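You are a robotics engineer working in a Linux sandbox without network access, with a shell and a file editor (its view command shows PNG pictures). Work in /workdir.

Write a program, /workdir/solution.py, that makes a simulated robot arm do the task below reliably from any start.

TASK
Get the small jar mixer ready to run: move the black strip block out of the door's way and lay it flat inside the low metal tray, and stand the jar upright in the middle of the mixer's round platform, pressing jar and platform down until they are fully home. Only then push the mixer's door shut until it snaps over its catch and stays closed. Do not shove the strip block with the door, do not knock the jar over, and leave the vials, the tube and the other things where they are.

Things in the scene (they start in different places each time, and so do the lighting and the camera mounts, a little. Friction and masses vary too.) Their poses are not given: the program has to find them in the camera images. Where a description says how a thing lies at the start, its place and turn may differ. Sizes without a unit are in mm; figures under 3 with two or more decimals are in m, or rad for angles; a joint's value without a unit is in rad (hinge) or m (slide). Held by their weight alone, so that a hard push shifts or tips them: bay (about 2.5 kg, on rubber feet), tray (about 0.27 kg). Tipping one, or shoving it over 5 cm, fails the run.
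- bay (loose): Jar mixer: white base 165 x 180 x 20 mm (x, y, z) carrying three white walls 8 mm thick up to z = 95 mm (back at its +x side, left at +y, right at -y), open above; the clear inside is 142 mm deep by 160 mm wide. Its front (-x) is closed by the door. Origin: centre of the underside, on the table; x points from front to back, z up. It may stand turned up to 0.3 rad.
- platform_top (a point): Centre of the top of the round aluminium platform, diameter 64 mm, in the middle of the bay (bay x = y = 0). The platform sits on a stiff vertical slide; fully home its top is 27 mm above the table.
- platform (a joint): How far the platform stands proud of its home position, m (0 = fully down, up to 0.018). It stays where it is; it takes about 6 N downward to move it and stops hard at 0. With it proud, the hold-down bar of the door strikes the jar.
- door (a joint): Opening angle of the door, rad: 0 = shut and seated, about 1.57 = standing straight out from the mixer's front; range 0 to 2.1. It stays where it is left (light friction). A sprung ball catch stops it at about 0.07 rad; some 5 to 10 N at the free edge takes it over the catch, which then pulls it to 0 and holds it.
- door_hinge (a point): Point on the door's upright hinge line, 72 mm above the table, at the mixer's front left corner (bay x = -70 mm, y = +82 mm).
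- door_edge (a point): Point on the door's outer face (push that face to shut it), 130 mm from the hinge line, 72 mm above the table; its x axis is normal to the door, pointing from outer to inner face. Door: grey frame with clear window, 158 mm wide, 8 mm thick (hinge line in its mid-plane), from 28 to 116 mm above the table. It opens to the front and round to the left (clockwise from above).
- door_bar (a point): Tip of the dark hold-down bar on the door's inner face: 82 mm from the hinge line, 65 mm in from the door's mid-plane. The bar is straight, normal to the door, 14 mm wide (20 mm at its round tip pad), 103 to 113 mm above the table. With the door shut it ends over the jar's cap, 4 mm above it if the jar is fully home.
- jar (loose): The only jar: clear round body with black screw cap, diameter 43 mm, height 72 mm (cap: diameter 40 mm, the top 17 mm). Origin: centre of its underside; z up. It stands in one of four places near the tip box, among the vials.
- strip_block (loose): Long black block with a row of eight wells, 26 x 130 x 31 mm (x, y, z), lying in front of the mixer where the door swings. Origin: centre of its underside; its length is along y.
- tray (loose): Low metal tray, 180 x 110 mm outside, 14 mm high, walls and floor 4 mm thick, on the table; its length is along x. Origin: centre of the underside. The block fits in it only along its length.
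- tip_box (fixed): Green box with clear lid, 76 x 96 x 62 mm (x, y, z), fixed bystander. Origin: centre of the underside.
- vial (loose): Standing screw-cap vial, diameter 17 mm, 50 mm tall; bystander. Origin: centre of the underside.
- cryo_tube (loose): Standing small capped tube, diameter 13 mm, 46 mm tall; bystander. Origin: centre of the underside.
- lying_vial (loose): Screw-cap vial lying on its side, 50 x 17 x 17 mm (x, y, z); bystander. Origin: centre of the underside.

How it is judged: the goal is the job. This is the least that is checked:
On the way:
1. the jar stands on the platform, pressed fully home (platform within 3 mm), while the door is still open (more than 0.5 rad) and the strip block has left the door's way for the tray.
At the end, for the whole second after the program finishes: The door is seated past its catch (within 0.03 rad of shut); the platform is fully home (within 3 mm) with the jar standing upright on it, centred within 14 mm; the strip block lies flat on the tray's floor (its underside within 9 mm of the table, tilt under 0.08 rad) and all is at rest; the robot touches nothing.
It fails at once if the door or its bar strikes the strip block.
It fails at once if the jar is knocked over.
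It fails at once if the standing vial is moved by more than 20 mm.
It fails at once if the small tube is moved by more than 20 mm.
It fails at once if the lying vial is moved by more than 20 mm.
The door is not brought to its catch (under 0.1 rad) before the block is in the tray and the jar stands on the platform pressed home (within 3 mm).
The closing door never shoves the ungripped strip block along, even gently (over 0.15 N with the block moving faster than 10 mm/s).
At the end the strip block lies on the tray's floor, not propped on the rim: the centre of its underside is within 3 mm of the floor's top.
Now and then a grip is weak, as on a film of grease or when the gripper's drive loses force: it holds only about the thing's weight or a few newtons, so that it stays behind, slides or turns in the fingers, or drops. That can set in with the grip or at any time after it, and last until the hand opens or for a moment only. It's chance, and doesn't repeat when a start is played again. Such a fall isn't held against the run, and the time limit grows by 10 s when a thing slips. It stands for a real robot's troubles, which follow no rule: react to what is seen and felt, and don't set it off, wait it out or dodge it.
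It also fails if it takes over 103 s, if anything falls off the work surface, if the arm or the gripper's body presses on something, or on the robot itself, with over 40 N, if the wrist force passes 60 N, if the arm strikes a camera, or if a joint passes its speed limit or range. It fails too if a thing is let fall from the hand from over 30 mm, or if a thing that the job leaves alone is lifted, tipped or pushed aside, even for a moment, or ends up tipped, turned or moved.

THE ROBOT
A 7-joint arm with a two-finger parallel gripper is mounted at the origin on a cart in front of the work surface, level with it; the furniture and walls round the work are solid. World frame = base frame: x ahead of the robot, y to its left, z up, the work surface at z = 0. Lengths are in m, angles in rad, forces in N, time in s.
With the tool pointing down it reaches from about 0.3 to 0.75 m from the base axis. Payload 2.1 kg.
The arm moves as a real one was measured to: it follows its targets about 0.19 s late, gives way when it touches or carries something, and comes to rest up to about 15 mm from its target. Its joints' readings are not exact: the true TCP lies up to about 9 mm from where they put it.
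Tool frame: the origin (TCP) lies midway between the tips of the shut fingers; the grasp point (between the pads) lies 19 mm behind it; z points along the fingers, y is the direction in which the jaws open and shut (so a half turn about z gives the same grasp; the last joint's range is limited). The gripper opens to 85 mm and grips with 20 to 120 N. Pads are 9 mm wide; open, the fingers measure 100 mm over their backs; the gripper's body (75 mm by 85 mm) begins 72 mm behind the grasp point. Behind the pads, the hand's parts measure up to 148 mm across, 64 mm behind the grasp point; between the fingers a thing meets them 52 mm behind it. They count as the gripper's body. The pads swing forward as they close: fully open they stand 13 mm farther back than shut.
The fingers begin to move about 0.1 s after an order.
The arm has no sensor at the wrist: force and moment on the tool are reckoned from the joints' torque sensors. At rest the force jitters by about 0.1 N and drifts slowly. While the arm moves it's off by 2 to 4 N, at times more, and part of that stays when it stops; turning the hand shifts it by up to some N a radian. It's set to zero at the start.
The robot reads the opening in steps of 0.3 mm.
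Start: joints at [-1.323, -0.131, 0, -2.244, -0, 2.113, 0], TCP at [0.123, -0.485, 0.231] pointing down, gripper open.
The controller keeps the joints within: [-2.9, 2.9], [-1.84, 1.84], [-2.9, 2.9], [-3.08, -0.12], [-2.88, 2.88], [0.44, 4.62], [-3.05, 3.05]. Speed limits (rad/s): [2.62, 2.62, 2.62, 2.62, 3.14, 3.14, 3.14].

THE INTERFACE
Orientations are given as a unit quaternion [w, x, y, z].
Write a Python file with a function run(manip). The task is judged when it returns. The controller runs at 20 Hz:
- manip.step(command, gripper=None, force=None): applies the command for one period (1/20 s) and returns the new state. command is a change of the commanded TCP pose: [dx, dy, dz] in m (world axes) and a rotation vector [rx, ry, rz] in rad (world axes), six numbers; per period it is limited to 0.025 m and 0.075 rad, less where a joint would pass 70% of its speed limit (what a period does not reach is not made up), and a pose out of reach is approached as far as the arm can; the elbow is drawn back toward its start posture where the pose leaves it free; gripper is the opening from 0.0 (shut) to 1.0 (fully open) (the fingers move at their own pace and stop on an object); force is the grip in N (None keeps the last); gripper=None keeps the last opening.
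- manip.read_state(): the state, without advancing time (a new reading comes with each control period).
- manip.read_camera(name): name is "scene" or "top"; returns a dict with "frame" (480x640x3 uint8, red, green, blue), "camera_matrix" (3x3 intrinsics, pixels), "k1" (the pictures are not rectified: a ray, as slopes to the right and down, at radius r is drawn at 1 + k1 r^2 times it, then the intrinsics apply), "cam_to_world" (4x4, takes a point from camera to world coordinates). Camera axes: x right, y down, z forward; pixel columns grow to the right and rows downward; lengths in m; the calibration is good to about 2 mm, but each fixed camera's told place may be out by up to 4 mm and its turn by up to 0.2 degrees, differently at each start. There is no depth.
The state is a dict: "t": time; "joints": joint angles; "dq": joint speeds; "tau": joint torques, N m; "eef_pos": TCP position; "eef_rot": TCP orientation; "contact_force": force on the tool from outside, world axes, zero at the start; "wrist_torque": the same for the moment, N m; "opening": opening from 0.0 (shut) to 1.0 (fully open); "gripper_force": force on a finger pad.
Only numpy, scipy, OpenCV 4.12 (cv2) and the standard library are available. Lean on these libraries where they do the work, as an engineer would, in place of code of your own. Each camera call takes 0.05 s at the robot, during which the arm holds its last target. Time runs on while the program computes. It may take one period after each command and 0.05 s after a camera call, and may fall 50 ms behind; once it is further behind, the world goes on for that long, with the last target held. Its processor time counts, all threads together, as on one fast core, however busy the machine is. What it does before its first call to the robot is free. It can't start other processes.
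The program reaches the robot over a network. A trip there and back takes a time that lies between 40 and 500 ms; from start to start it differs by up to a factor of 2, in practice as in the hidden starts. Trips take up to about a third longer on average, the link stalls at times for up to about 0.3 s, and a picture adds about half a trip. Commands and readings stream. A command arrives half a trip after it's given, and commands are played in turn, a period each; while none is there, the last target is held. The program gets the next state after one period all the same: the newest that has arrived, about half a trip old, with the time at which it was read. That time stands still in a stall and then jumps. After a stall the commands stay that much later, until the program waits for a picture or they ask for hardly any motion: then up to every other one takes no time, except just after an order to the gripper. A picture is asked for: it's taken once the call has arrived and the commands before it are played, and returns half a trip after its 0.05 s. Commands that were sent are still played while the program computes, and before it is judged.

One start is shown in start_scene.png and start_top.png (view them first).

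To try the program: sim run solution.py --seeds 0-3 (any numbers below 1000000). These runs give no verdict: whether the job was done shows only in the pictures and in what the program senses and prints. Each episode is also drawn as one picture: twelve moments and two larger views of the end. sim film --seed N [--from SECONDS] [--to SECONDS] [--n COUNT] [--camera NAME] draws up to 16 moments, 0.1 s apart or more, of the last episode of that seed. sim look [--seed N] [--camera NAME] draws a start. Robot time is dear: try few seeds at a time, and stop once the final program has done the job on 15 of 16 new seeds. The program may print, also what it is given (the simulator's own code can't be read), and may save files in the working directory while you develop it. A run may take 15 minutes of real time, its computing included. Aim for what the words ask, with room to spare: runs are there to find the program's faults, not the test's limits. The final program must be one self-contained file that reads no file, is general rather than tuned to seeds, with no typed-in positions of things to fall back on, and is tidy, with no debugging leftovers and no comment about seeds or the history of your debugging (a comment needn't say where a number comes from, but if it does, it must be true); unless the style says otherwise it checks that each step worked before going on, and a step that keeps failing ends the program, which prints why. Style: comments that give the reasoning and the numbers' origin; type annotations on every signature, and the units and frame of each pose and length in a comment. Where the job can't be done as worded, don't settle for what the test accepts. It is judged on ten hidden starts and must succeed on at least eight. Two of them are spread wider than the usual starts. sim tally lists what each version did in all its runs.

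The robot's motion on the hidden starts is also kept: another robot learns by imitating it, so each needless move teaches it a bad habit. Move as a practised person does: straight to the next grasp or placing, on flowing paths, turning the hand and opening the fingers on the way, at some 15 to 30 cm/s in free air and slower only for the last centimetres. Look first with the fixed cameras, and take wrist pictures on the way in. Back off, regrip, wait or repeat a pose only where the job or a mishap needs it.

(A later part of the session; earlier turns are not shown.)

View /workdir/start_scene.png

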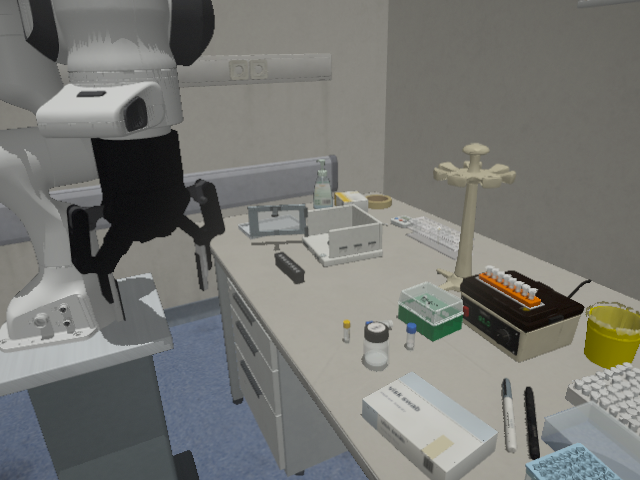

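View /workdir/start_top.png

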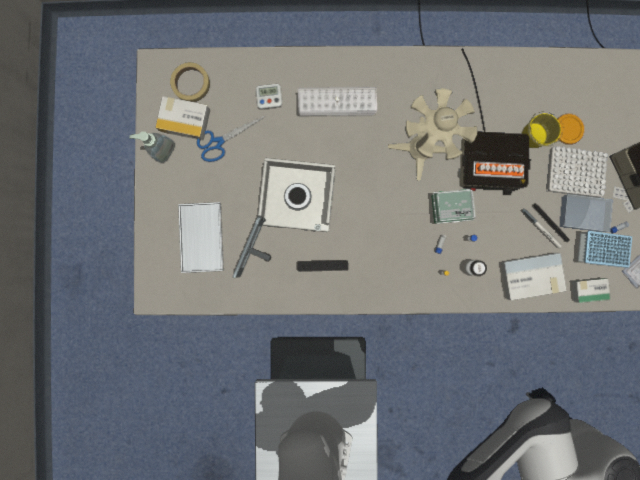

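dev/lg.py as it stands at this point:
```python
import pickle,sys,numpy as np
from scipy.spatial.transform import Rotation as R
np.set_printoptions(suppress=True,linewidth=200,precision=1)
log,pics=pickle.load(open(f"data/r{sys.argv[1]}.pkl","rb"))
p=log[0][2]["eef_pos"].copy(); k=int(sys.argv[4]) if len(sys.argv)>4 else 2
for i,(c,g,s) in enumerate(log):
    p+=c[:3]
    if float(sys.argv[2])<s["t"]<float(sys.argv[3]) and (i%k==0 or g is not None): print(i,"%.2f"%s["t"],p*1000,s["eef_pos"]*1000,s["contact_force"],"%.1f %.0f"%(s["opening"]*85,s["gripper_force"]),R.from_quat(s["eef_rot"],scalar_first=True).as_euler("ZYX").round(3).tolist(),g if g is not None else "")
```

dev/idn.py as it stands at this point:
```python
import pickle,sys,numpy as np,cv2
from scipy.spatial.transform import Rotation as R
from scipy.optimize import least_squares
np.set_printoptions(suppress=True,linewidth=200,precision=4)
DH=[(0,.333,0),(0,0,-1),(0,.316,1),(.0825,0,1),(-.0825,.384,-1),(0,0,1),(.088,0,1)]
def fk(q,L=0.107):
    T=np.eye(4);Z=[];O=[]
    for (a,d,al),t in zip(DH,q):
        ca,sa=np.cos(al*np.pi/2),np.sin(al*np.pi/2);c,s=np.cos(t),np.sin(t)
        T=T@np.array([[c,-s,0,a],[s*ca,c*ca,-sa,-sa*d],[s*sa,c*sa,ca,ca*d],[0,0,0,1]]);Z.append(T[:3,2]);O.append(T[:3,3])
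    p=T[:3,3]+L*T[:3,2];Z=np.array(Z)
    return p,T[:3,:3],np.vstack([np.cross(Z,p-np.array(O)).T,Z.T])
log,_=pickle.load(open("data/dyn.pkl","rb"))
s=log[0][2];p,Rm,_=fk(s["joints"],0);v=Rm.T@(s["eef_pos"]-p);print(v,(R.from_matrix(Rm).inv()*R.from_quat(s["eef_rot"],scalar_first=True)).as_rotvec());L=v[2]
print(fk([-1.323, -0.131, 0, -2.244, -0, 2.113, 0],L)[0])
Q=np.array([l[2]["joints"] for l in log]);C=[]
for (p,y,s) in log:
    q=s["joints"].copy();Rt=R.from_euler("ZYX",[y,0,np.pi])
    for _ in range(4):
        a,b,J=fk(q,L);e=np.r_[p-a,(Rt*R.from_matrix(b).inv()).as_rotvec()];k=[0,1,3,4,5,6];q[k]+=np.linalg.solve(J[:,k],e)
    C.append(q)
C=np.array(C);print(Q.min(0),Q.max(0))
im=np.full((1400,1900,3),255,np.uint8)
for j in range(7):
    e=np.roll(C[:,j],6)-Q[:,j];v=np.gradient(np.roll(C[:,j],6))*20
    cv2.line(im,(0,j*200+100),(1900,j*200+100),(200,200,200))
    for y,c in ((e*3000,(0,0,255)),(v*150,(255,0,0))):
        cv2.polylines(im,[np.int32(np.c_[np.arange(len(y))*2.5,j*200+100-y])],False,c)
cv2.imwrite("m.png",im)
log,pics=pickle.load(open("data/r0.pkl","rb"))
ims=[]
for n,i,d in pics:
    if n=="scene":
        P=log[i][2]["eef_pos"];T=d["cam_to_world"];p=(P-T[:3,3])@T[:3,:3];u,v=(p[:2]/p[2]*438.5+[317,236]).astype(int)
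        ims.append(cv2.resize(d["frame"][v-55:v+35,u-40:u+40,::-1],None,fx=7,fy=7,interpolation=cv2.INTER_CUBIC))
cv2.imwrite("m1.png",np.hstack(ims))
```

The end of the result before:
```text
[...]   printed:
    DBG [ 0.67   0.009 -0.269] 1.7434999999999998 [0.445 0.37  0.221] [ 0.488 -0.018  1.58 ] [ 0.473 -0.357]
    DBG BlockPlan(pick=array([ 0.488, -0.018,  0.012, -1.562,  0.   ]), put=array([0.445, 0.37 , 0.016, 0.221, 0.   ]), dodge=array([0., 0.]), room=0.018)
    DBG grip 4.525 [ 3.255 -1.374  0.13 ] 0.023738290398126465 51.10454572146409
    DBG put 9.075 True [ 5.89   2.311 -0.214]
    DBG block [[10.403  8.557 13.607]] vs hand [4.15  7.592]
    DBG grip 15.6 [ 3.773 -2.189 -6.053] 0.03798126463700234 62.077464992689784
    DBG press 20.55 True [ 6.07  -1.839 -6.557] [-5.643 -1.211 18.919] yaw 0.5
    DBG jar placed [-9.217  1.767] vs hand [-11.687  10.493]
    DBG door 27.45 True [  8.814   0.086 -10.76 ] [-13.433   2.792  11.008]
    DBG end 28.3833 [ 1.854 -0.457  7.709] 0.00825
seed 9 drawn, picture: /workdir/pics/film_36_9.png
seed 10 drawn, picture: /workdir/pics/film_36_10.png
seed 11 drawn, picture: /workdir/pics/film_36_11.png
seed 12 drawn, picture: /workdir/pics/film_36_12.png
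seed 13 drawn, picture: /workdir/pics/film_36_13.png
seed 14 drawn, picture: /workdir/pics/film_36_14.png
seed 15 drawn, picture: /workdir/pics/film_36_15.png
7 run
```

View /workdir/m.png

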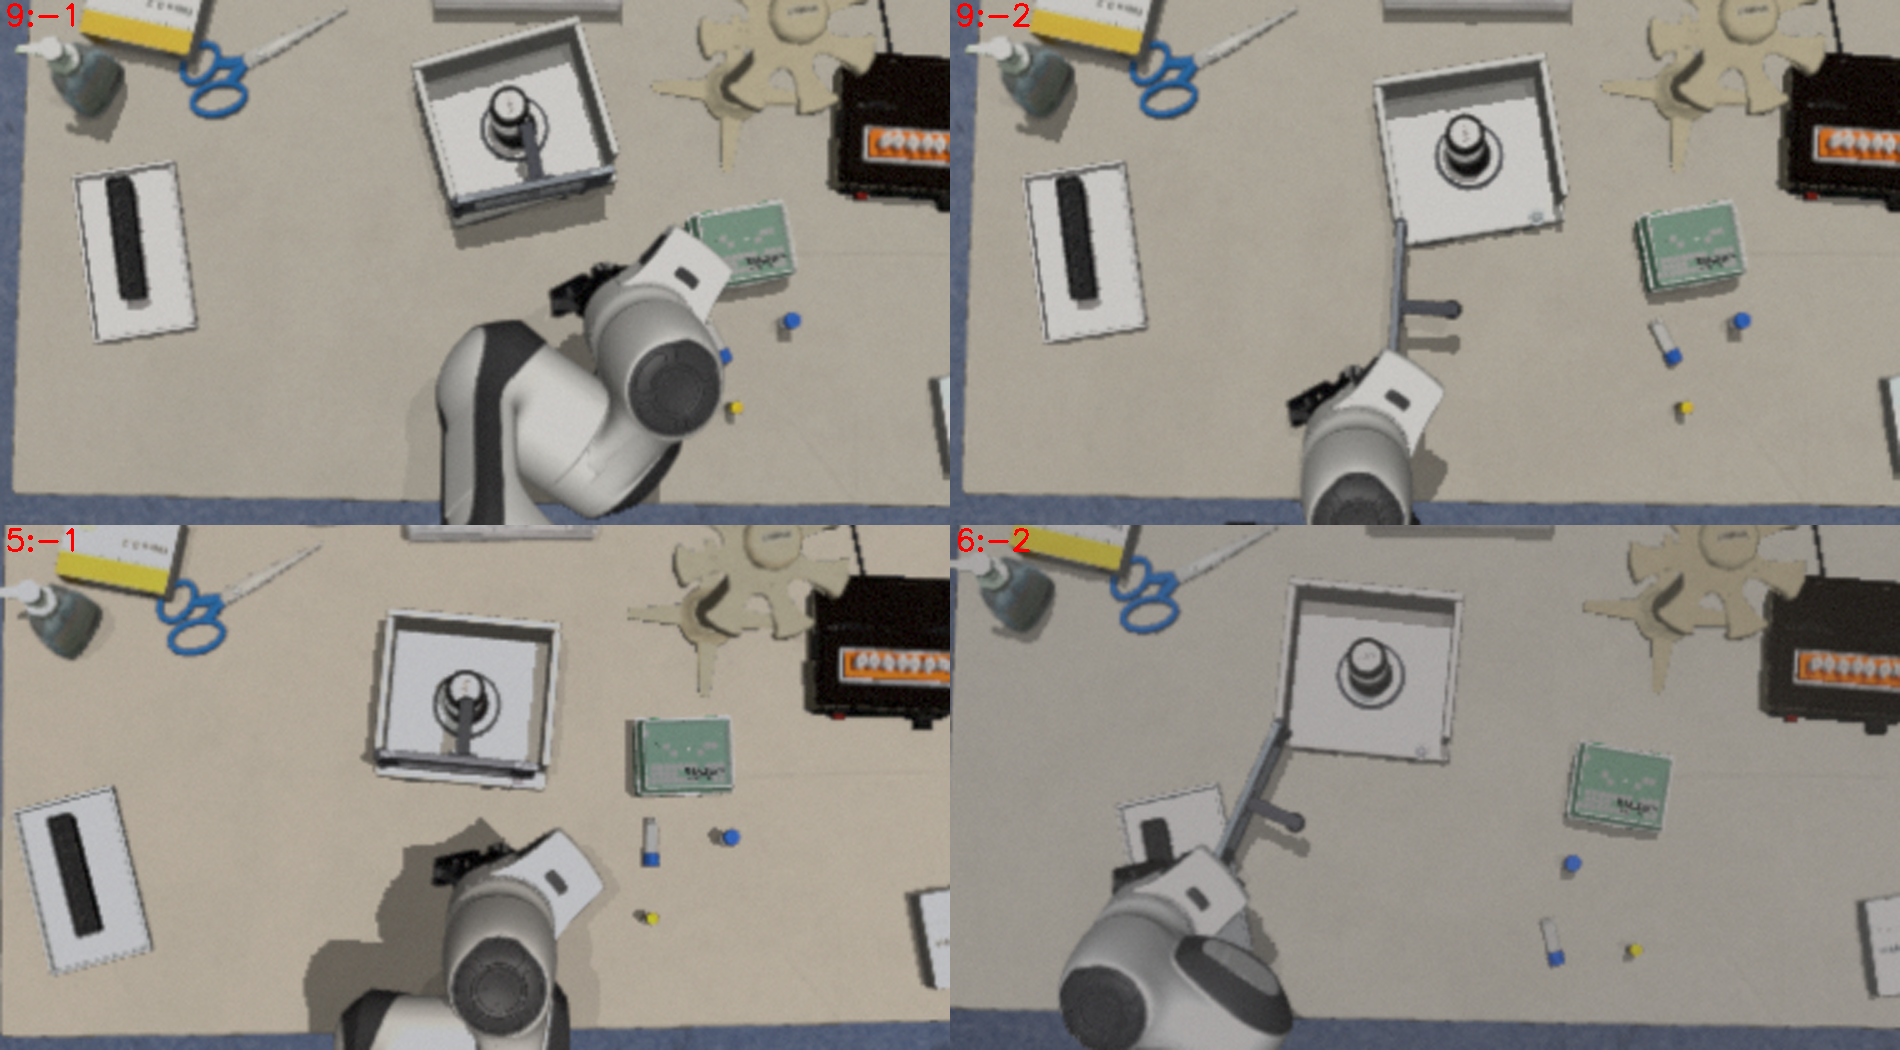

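```bash
cd /workdir; python3 dev/lg.py 12 2.9 10 2; python3 dev/lg.py 13 16.5 20 2
```

```bash
cd /workdir; cat > dev/id2.py <<'E'
import pickle,sys,numpy as np,cv2
from scipy.spatial.transform import Rotation as R
from scipy.optimize import least_squares
np.set_printoptions(suppress=True,linewidth=200,precision=4)
exec("DH="+open("dev/idn.py").read().split("DH=")[1].split("log,_")[0])
L=.2984;q0=np.array([-1.323, -0.131, 0, -2.244, -0, 2.113, 0])
log,_=pickle.load(open("data/dyn.pkl","rb"))
T=np.array([l[2]["t"] for l in log]);Q=np.array([l[2]["joints"] for l in log])
def sim(k,n=1):
    q=q0.copy();C=[]
    for p,y,s in log:
        Rt=R.from_euler("ZYX",[y,0,np.pi])
        for it in range(3):
            a,b,J=fk(q,L);e=np.r_[p-a,(Rt*R.from_matrix(b).inv()).as_rotvec()];Ji=np.linalg.pinv(J)
            q=q+Ji@e+((np.eye(7)-Ji@J)@(q0-q)*k if it==0 else 0)
        C.append(q)
    return np.array(C)
for k in (0,.005,.01,.02,.03,.05,.1,.2):
    C=sim(k);print(k,np.abs(C[:-7]-Q[7:]).mean(0))
print(np.c_[T,Q][::12])
E
python3 dev/id2.py
```

```text
50 3.02 [462.6  32.9 161.8] [396.8 -47.2 176. ] [-0.8  0.9 -0.9] 65.9 0 [-1.487, -0.016, 3.128] 
52 3.12 [473.9  48.  151.6] [403.6 -38.5 174.2] [-2.8 -1.6  1.7] 65.9 0 [-1.496, -0.009, 3.129] 
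54 3.22 [480.2  56.2 134. ] [414.  -26.2 172.7] [-4.6 -0.3  0.6] 65.9 0 [-1.51, -0.006, 3.133] 
56 3.32 [482.   59.4 110.9] [427.   -7.7 170.9] [-3.  -0.3  0.8] 65.9 0 [-1.519, -0.009, 3.134] 
58 3.42 [482.5  59.5  83. ] [441.2  13.8 168.1] [-2.6  1.8  1. ] 65.9 0 [-1.526, -0.015, 3.136] 
60 3.52 [482.7  58.7  56.5] [454.4  33.2 162.6] [-3.1  3.7  1.4] 65.9 0 [-1.531, -0.02, 3.139] 
62 3.62 [484.4  60.8  36.9] [464.7  46.2 151.4] [-1.5  2.8  1.6] 65.9 0 [-1.535, -0.023, -3.141] 
64 3.72 [486.2  63.9  23.6] [471.   52.7 133. ] [-0.4  2.  -1.1] 65.9 0 [-1.537, -0.024, -3.141] 
66 3.81 [486.4  65.4  13.5] [474.7  54.5 111.8] [-2.8  0.5 -1.1] 65.9 0 [-1.539, -0.023, -3.141] 
68 3.92 [484.1  66.    7.1] [477.2  53.3  83.2] [-4.   1.7 -0. ] 65.9 0 [-1.54, -0.019, 3.14] 
70 4.02 [483.6  68.    4.5] [477.3  52.7  56.9] [-3.4  0.8 -0.6] 65.9 0 [-1.543, -0.012, 3.134] 
72 4.10 [484.4  69.2   4. ] [476.1  54.6  38. ] [-3.2  0.1 -1. ] 65.9 0 [-1.544, -0.005, 3.128] 
74 4.22 [485.2  69.5   3.9] [474.9  59.2  19.1] [-1.9  1.5 -0.8] 65.9 0 [-1.544, 0.002, 3.121] 
76 4.32 [485.5  69.2   3.8] [474.1  62.7   9.4] [-1.8  1.2 -2. ] 65.9 0 [-1.544, 0.005, 3.118] 0.0
78 4.42 [485.7  69.1   3.9] [473.6  65.2   4.6] [-2.2  1.3 -0. ] 65.9 0 [-1.544, 0.006, 3.116] 
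80 4.52 [486.2  69.1   4.8] [474.2  66.6   3.4] [-3.9  2.5 -0.4] 65.9 0 [-1.542, 0.003, 3.117] 
82 4.62 [486.7  68.1   7. ] [475.8  67.1   3.6] [-4.7  2.  -0.6] 65.9 0 [-1.539, -0.001, 3.119] 
84 4.72 [486.5  67.    8.5] [477.3  66.7   3.8] [-3.2  2.9 -1.3] 56.4 0 [-1.538, -0.005, 3.121] 
86 4.80 [486.   66.4   9.7] [478.   65.9   3.7] [-3.3  3.  -0.8] 44.0 0 [-1.538, -0.008, 3.122] 
88 4.91 [485.5  66.3  10.5] [478.8  65.    3.6] [-3.7  1.5 -0.3] 27.7 0 [-1.539, -0.011, 3.123] 
90 5.02 [484.9  66.1  11.5] [481.   65.2   5. ] [-2.5  1.7 -1.2] 24.0 51 [-1.544, -0.011, 3.126] 
92 5.12 [484.5  65.9  12.9] [480.7  64.9   4.5] [-3.1  1.  -1. ] 24.0 51 [-1.55, -0.01, 3.125] 
94 5.21 [484.5  65.9  17. ] [480.4  64.5   4.1] [-3.1  1.6  1.3] 24.0 52 [-1.552, -0.009, 3.123] 
96 5.31 [484.5  65.9  26.6] [480.5  64.4   4.2] [-2.9  1.8  0.2] 24.0 51 [-1.553, -0.008, 3.122] 
98 5.42 [484.5  65.9  42.1] [480.6  64.4   4.4] [-2.9  1.5 -0.4] 24.0 51 [-1.553, -0.007, 3.122] 
100 5.51 [483.9  65.6  62.4] [480.7  64.4   4.7] [-2.9  1.3 -1. ] 24.0 51 [-1.554, -0.006, 3.122] 
102 5.61 [482.8  65.1  86.1] [481.3  64.7   5.8] [-2.5  0.9 -1.7] 24.0 51 [-1.554, -0.004, 3.123] 
104 5.72 [481.8  64.7 111.9] [483.8  65.6  10.3] [-2.6  1.9 -3.2] 24.0 51 [-1.555, -0.0, 3.13] 
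106 5.81 [480.5  65.9 137.1] [485.1  65.9  18.2] [-3.4  0.7 -2.9] 24.0 51 [-1.555, 0.003, 3.132] 
108 5.91 [479.3  72.3 157.2] [485.4  65.3  32.5] [-3.2  1.2 -3.3] 24.0 51 [-1.556, 0.002, 3.131] 
110 6.01 [478.   87.  168.9] [485.6  64.1  53.1] [-2.3  2.4 -2.1] 24.0 51 [-1.556, -0.0, 3.13] 
112 6.12 [476.7 108.5 173.2] [485.8  62.7  80.7] [-0.8  0.3 -0.7] 24.0 51 [-1.556, -0.004, 3.13] 
114 6.22 [474.4 136.4 174.2] [485.4  62.1 108.5] [-1.8 -1.  -2.4] 24.0 51 [-1.551, -0.009, 3.132] 
116 6.31 [472.7 166.  174.1] [484.5  64.2 132.6] [-1.  -1.3 -1.5] 24.0 51 [-1.535, -0.013, 3.136] 
118 6.42 [471.6 196.7 173.2] [482.8  73.3 155. ] [-0.4 -1.  -0.9] 24.0 51 [-1.489, -0.017, -3.141] 
120 6.52 [470.8 222.7 176.8] [480.5  89.8 166.7] [-3.6 -2.   0.7] 24.0 51 [-1.418, -0.019, -3.136] 
122 6.62 [470.3 249.  177.4] [477.5 113.1 170.6] [-1.1 -0.6 -0.4] 24.0 51 [-1.325, -0.02, -3.134] 
124 6.72 [470.3 275.3 177. ] [473.1 141.5 171.2] [-3.  -0.1  0.9] 24.0 51 [-1.223, -0.02, -3.134] 
126 6.82 [472.4 302.  177. ] [468.6 172.8 171. ] [-0.1 -1.6 -1.7] 24.0 51 [-1.116, -0.017, -3.133] 
128 6.92 [474.5 328.6 177.3] [465.  203.5 171.8] [-0.7  0.6  0.3] 24.0 51 [-1.008, -0.011, -3.133] 
130 7.02 [476.2 355.  176.9] [462.9 231.6 173.5] [-0.9  0.2 -0.7] 24.0 51 [-0.901, -0.005, -3.131] 
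132 7.12 [477.  379.4 174.4] [462.4 257.2 175. ] [-2.6 -1.1 -1.5] 24.0 51 [-0.792, -0.004, -3.129] 
134 7.22 [477.4 398.5 166.4] [463.1 282.  175.7] [-3.1  0.9  0.2] 24.0 51 [-0.683, -0.005, -3.129] 
136 7.30 [478.1 409.2 150.1] [464.4 303.  176. ] [-3.7 -1.1  0.4] 24.0 51 [-0.591, -0.006, -3.13] 
138 7.42 [478.6 413.1 126.5] [466.5 332.9 176. ] [-1.1 -1.8 -1. ] 24.0 51 [-0.463, -0.007, -3.13] 
140 7.52 [478.7 413.7  99.5] [468.  358.2 174.8] [-1.  -0.5 -0.8] 24.0 51 [-0.359, -0.008, -3.13] 
142 7.62 [478.8 413.4  73.4] [469.1 380.9 170.5] [-1.5 -0.9  1.5] 24.0 51 [-0.269, -0.008, -3.129] 
144 7.72 [479.  414.1  53.3] [468.2 397.3 160.1] [-3.1  0.2  0.4] 24.0 51 [-0.204, -0.003, -3.133] 
146 7.82 [479.8 413.7  39.5] [466.5 405.2 142.5] [-0.9  0.8  0.4] 24.0 51 [-0.168, 0.007, 3.141] 
148 7.92 [480.7 412.4  28.8] [467.7 407.9 118.4] [-0.7 -1.6  0.1] 24.0 51 [-0.153, 0.012, 3.137] 
150 8.01 [480.1 410.4  20.7] [470.1 408.3  93.4] [ 0.4 -1.4  0.5] 24.0 51 [-0.148, 0.015, 3.136] 
152 8.10 [479.1 409.6  17.9] [471.8 407.7  68.6] [-0.9 -0.5 -3. ] 24.0 51 [-0.146, 0.019, 3.135] 
154 8.22 [478.9 409.1  13.5] [472.1 406.8  42.9] [-1.2  0.3 -3.9] 24.0 51 [-0.145, 0.025, 3.133] 
156 8.31 [479.  408.5   9.9] [472.  406.2  29.1] [-2.2 -1.5 -1.5] 24.0 51 [-0.145, 0.027, 3.132] 
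158 8.42 [478.9 407.8   6.4] [472.6 405.2  19.2] [-0.7 -1.2 -2. ] 24.0 51 [-0.144, 0.025, 3.131] 
160 8.51 [478.6 407.2   2.9] [473.4 404.4  15.1] [ 0.7  0.  -2.4] 24.0 51 [-0.142, 0.023, 3.13] 
162 8.62 [477.9 406.9  -0.6] [474.4 403.9  12.7] [-1.2  0.9 -1.4] 24.0 51 [-0.14, 0.018, 3.128] 
164 8.72 [477.2 406.6  -4.1] [475.3 403.5  10.8] [-1.3  0.4  0.9] 24.0 52 [-0.139, 0.014, 3.127] 
166 8.82 [476.3 406.4  -7.6] [476.7 403.6  10.2] [-1.6  0.5  2.3] 24.0 52 [-0.137, 0.008, 3.128] 
168 8.92 [475.2 406.2 -11. ] [477.7 403.5   9.5] [-2.8  0.5  3.7] 24.0 52 [-0.135, 0.003, 3.128] 
170 9.01 [474.7 406.1 -13.9] [478.4 403.4   8.7] [-2.9  0.1  6.4] 24.0 52 [-0.133, -0.002, 3.128] 
172 9.12 [474.7 406.1  -4.6] [479.3 404.    8.5] [-2.9 -0.4 12.1] 24.0 53 [-0.132, -0.007, 3.129] 
174 9.22 [474.7 406.1   0. ] [479.8 404.6   8.4] [-2.9 -1.8 15.7] 24.0 53 [-0.132, -0.009, 3.131] 0.5176470588235293
176 9.32 [474.7 406.1   0. ] [480.1 404.9   8.4] [-2.9 -2.3 17.8] 24.0 53 [-0.132, -0.01, 3.131] 
178 9.42 [474.7 406.1   0. ] [480.3 405.1   8.5] [-2.3 -2.2 15.2] 24.0 53 [-0.132, -0.011, 3.131] 
180 9.52 [474.7 406.1   0. ] [480.3 405.2   8.6] [-0.6 -1.2  9.9] 24.0 52 [-0.132, -0.011, 3.132] 
182 9.62 [474.7 406.1   0.4] [478.9 404.2   7.1] [-0.3  0.1  2.7] 33.8 0 [-0.132, -0.007, 3.13] 
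184 9.72 [474.7 406.1   3.7] [477.2 401.9   5. ] [-2.4 -1.6  7.5] 44.0 3 [-0.132, -0.003, 3.126] 
186 9.82 [474.7 406.1  13.7] [477.1 401.8   4.9] [-1.9 -1.5  7.5] 44.0 3 [-0.132, -0.002, 3.127] 
188 9.92 [474.7 406.1  32.3] [477.1 401.8   5. ] [-1.7 -1.7  7.5] 44.0 3 [-0.132, -0.001, 3.127] 
312 16.58 [ 612.  -146.6  185.7] [ 566.  -258.8  175.1] [ 6.4 -2.9 -0.7] 36.9 62 [0.309, -0.004, -3.116] 
314 16.68 [ 624.1 -122.3  185.5] [ 575.5 -233.5  175.4] [ 6.5 -3.4 -0.7] 36.9 62 [0.309, -0.002, -3.116] 
316 16.77 [635.4 -98.8 184. ] [ 583.8 -211.5  175.6] [ 5.  -1.9 -0.5] 36.9 62 [0.308, -0.001, -3.116] 
318 16.87 [645.4 -79.4 179. ] [ 591.4 -189.2  175.7] [ 5.  -2.8 -1.2] 36.9 62 [0.308, -0.0, -3.116] 
320 16.98 [652.7 -67.6 167.1] [ 601.  -160.2  177. ] [ 6.  -5.  -1.3] 36.9 62 [0.308, -0.001, -3.118] 
322 17.08 [657.7 -63.4 148.7] [ 610.4 -135.5  179.5] [ 5.6 -2.8 -1.9] 36.9 62 [0.308, -0.005, -3.122] 
324 17.18 [660.7 -63.1 128.7] [ 621.  -111.3  181.4] [ 4.4 -0.9 -0.4] 36.9 62 [0.308, -0.01, -3.127] 
326 17.28 [662.6 -63.7 111.1] [631.4 -88.8 180.5] [ 4.2 -2.5 -0.7] 36.9 62 [0.309, -0.013, -3.129] 
328 17.38 [664.1 -65.1  95.6] [639.  -70.8 174.8] [ 5.3 -0.7  1. ] 36.9 62 [0.309, -0.01, -3.128] 
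330 17.48 [665.2 -65.9  88.5] [643.1 -59.8 162.9] [ 5.1 -0.9  1.5] 36.9 62 [0.31, -0.0, -3.125] 
332 17.58 [665.5 -69.6  83.6] [647.1 -56.1 145. ] [ 4.7 -3.  -0.2] 36.9 62 [0.309, 0.004, -3.122] 
334 17.65 [665.3 -72.4  79.9] [649.1 -56.3 131. ] [ 5.1 -2.7 -1. ] 36.9 62 [0.309, 0.005, -3.12] 
336 17.77 [665.4 -73.   76.4] [651.4 -59.2 105.2] [ 5.1 -3.8 -1.9] 36.9 62 [0.304, 0.008, -3.117] 
338 17.88 [666.  -73.7  72.9] [652.4 -61.6  88.9] [ 4.3 -0.4 -1.8] 36.9 62 [0.3, 0.011, -3.115] 
340 17.98 [666.4 -74.7  69.4] [653.6 -63.8  79.5] [ 3.6 -2.2  3.3] 36.9 62 [0.297, 0.012, -3.114] 
342 18.06 [666.5 -75.3  65.9] [655.3 -66.   78. ] [ 3.6 -2.2  2.8] 36.9 62 [0.294, 0.01, -3.116] 
344 18.06 [666.5 -75.3  62.4] [655.3 -66.   78. ] [ 3.6 -2.2  2.8] 36.9 62 [0.294, 0.01, -3.116] 
346 18.27 [666.5 -75.3  58.9] [657.  -70.6  77.8] [ 3.7 -2.8  2.7] 36.9 62 [0.288, 0.007, -3.121] 
348 18.38 [666.5 -75.3  55.4] [657.6 -71.4  76.7] [ 3.3 -2.2  2.9] 36.9 62 [0.288, 0.006, -3.123] 
350 18.48 [666.5 -75.3  51.9] [658.  -71.9  74.2] [ 3.9 -3.3  2.7] 36.9 62 [0.288, 0.006, -3.125] 
352 18.58 [666.5 -75.3  48.4] [658.2 -72.3  70.7] [ 4.  -2.7  3.4] 36.9 62 [0.287, 0.006, -3.126] 
354 18.68 [666.5 -75.3  44.9] [658.4 -72.5  67.1] [ 4.8 -2.6  2.8] 36.9 62 [0.287, 0.006, -3.126] 
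356 18.78 [666.5 -75.3  41.4] [659.1 -72.7  64.6] [ 5.2 -3.3  1.7] 36.9 62 [0.288, 0.006, -3.128] 
358 18.88 [666.5 -75.3  37.9] [659.8 -73.   64.5] [ 4.  -2.4  7.8] 36.9 63 [0.288, 0.004, -3.13] 
360 18.98 [666.5 -75.3  34.4] [660.4 -73.3  64.4] [ 3.7 -2.7  8.5] 36.9 63 [0.288, 0.003, -3.132] 
362 19.07 [666.5 -75.3  30.9] [661.  -73.5  64.3] [ 4.  -3.3 10.3] 36.9 63 [0.288, 0.002, -3.133] 
364 19.18 [666.5 -75.3  27.4] [661.7 -73.8  64.2] [ 3.7 -3.1 11.9] 36.9 63 [0.288, -0.0, -3.135] 
366 19.28 [666.5 -75.3  24.2] [662.5 -74.   64.1] [ 3.3 -3.  13.6] 36.9 64 [0.288, -0.002, -3.137] 
368 19.38 [666.5 -75.3  21.7] [663.  -74.1  64.1] [ 3.  -2.3 15.5] 36.9 64 [0.288, -0.004, -3.139] 
370 19.48 [666.5 -75.3  45.5] [663.6 -74.3  64. ] [ 2.9 -1.7 18. ] 36.9 64 [0.289, -0.005, -3.14] 
372 19.58 [666.5 -75.3  57.4] [664.1 -74.4  64. ] [ 2.6 -1.3 20.1] 36.9 64 [0.289, -0.006, 3.141] 0.7764705882352941
374 19.68 [666.5 -75.3  57.4] [664.6 -74.5  63.9] [ 2.7 -1.  21.1] 36.9 64 [0.289, -0.007, 3.14] 
376 19.77 [666.5 -75.3  57.4] [665.  -74.6  64. ] [ 2.7 -1.6 20. ] 36.9 64 [0.289, -0.008, 3.139] 
378 19.88 [666.5 -75.3  57.4] [665.5 -74.8  64.4] [ 3.7 -1.9  9.9] 36.9 63 [0.289, -0.009, 3.138] 
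380 19.98 [666.5 -75.3  57.4] [665.4 -75.2  63.7] [ 5.7 -1.8  1.4] 44.0 0 [0.289, -0.008, 3.138]
```

```text
0 [0.7686 0.1471 0.7357 0.0241 0.2615 0.0545 0.1987]
0.005 [0.5321 0.0487 0.5172 0.0185 0.1303 0.0278 0.1057]
0.01 [0.4814 0.0433 0.4678 0.018  0.1135 0.0272 0.0933]
0.02 [0.4595 0.0412 0.4472 0.0178 0.1039 0.0275 0.0863]
0.03 [0.4527 0.0405 0.4409 0.0177 0.1004 0.0277 0.0839]
0.05 [0.4469 0.0398 0.4357 0.0176 0.0974 0.0279 0.0818]
0.1 [0.4425 0.0393 0.4316 0.0175 0.0949 0.028  0.08  ]
0.2 [0.4402 0.039  0.4296 0.0174 0.0936 0.028  0.0791]
[[ 0.     -1.323  -0.132   0.     -2.247  -0.      2.1123  0.    ]
 [ 0.5833 -1.3196 -0.1326  0.0074 -2.2555  0.      2.1123  0.0104]
 [ 1.1833 -1.1971 -0.2818  0.1526 -2.4469  0.0463  2.1338  0.3132]
 [ 1.7917 -0.9419 -0.3795  0.4024 -2.5743  0.1674  2.1933  0.8377]
 [ 2.3917 -0.8098 -0.334   0.4499 -2.5605  0.173   2.235   1.0677]
 [ 2.9917 -0.7301 -0.3205  0.3684 -2.5587  0.1524  2.2378  1.0903]
 [ 4.075  -0.6575 -0.3088  0.2963 -2.5588  0.1233  2.2445  1.1126]
 [ 4.675  -0.6196 -0.168   0.2466 -2.7155  0.0826  2.5404  1.1221]
 [ 5.2667 -0.5901 -0.0524  0.2013 -2.7596  0.0456  2.6871  1.137 ]
 [ 6.35   -0.5405 -0.0524  0.1514 -2.7596  0.0394  2.6873  1.142 ]
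 [ 6.9417 -0.5272 -0.0488  0.1371 -2.7596  0.0339  2.6947  1.146 ]
 [ 7.5417 -0.5063  0.0074  0.1128 -2.7601  0.0197  2.7486  1.1557]
 [ 8.1333 -0.4878  0.0086  0.0947 -2.7601  0.0197  2.7498  1.1558]
 [ 9.225  -0.4723  0.0086  0.0792 -2.7601  0.0197  2.7498  1.1558]
 [ 9.825  -0.4611  0.0123  0.068  -2.7601  0.0197  2.7548  1.1558]
 [10.4167 -0.4516  0.0375  0.058  -2.7601  0.0177  2.7805  1.1572]
 [11.0167 -0.4432  0.0723  0.0492 -2.7603  0.0142  2.8169  1.1599]
 [11.6167 -0.4356  0.0725  0.0422 -2.7615  0.0121  2.8198  1.1624]
 [12.225  -0.4298  0.0722  0.0368 -2.7635  0.0118  2.8241  1.1631]
 [12.825  -0.426   0.0716  0.0333 -2.7655  0.0118  2.8278  1.1631]
 [13.425  -0.4235  0.0716  0.031  -2.7657  0.0118  2.828   1.1631]
 [14.0083 -0.4215  0.0715  0.0291 -2.7657  0.0118  2.828   1.1631]
 [14.6167 -0.4314  0.071   0.038  -2.7656 -0.0077  2.828   0.9577]
 [15.225  -0.4682 -0.0204  0.0741 -2.7568 -0.0078  2.7368  0.1841]
 [15.825  -0.4676 -0.0639  0.0741 -2.7568 -0.0078  2.6983  0.0237]
 [16.925  -0.4565 -0.0639  0.0651 -2.7568 -0.0078  2.6983  0.0236]
 [17.5167 -0.4404 -0.1478  0.0482 -2.7408 -0.0078  2.5822 -0.0762]
 [18.125  -0.3963 -0.4248  0.0055 -2.6402 -0.0078  2.2246 -0.3522]
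 [18.7167 -0.395  -0.4344  0.0042 -2.6385 -0.0078  2.2132 -0.3718]
 [19.3167 -0.395  -0.4344  0.0042 -2.6385 -0.0078  2.2132 -0.3723]
 [19.925  -0.3276 -0.442   0.0634 -2.6449  0.0261  2.2016 -0.2942]
 [20.5167 -0.0874 -0.4379  0.3228 -2.6135  0.143   2.1975  0.1102]
 [21.125   0.1015 -0.1426  0.4927 -2.3206  0.0796  2.1975  0.5365]
 [21.7167  0.212  -0.0089  0.4523 -2.1983  0.0191  2.1975  0.6479]
 [22.15    0.2748 -0.0087  0.3883 -2.1977  0.019   2.1975  0.6479]
 [23.5333  0.3679 -0.0017  0.2956 -2.1977  0.0159  2.1975  0.6496]
 [24.0583  0.4189  0.0912  0.2459 -2.2372 -0.0097  2.3069  0.6668]
 [24.7417  0.458   0.1096  0.207  -2.2408 -0.0117  2.3272  0.6682]
 [25.3333  0.4954  0.1096  0.1697 -2.2408 -0.0117  2.3278  0.6682]
 [25.9417  0.525   0.0834  0.14   -2.2255 -0.0117  2.3056  0.6682]
 [26.5417  0.5491  0.0079  0.1164 -2.183  -0.0117  2.1986  0.6682]
 [27.1333  0.568   0.0079  0.0972 -2.183  -0.0117  2.198   0.6682]
 [27.7333  0.582   0.008   0.0796 -2.183  -0.0117  2.1967  0.6682]
 [28.3417  0.5445 -0.1034 -0.0197 -2.3143 -0.0117  2.1958  0.5441]
 [28.9417  0.321  -0.3335 -0.245  -2.5341 -0.0981  2.1958  0.1693]
 [29.5417  0.0504 -0.3146 -0.4929 -2.4791 -0.1618  2.1958 -0.3106]
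 [30.1417 -0.1132 -0.1003 -0.5494 -2.2818 -0.0713  2.1958 -0.6088]
 [30.7417 -0.2196 -0.0618 -0.4612 -2.2501 -0.0489  2.1958 -0.6435]
 [32.0083 -0.337  -0.059  -0.3453 -2.2501 -0.0412  2.1958 -0.6496]
 [32.6167 -0.3856  0.0028 -0.2998 -2.2786 -0.0144  2.2736 -0.6687]
 [33.225  -0.4464  0.1244 -0.2388 -2.3183  0.019   2.4183 -0.6911]
 [34.475  -0.5126  0.1244 -0.1734 -2.3183  0.019   2.4205 -0.6911]
 [35.075  -0.5335  0.0773 -0.1526 -2.2964  0.019   2.3701 -0.6911]
 [35.6667 -0.5611 -0.0417 -0.1263 -2.2386  0.0129  2.208  -0.6911]
 [36.2583 -0.582  -0.0417 -0.1052 -2.2386  0.0129  2.2067 -0.6911]
 [36.875  -0.5967 -0.0417 -0.0817 -2.2386  0.0129  2.2058 -0.6886]
 [37.475  -0.4896 -0.045   0.0834 -2.2481  0.0129  2.2046 -0.4236]
 [38.0667 -0.2514  0.0694  0.2468 -2.0957 -0.0097  2.1815 -0.0101]
 [38.675  -0.1492  0.1902  0.2454 -1.9486 -0.0362  2.1438  0.1039]
 [39.275  -0.1065  0.1903  0.1991 -1.9459 -0.0362  2.1425  0.1039]
 [40.3583 -0.0692  0.1986  0.1603 -1.9452 -0.0362  2.1425  0.1039]
 [40.9583 -0.0359  0.3282  0.1233 -2.004  -0.0362  2.3087  0.1039]
 [41.5583 -0.0138  0.3384  0.1011 -2.0043 -0.0362  2.3206  0.1039]]
```

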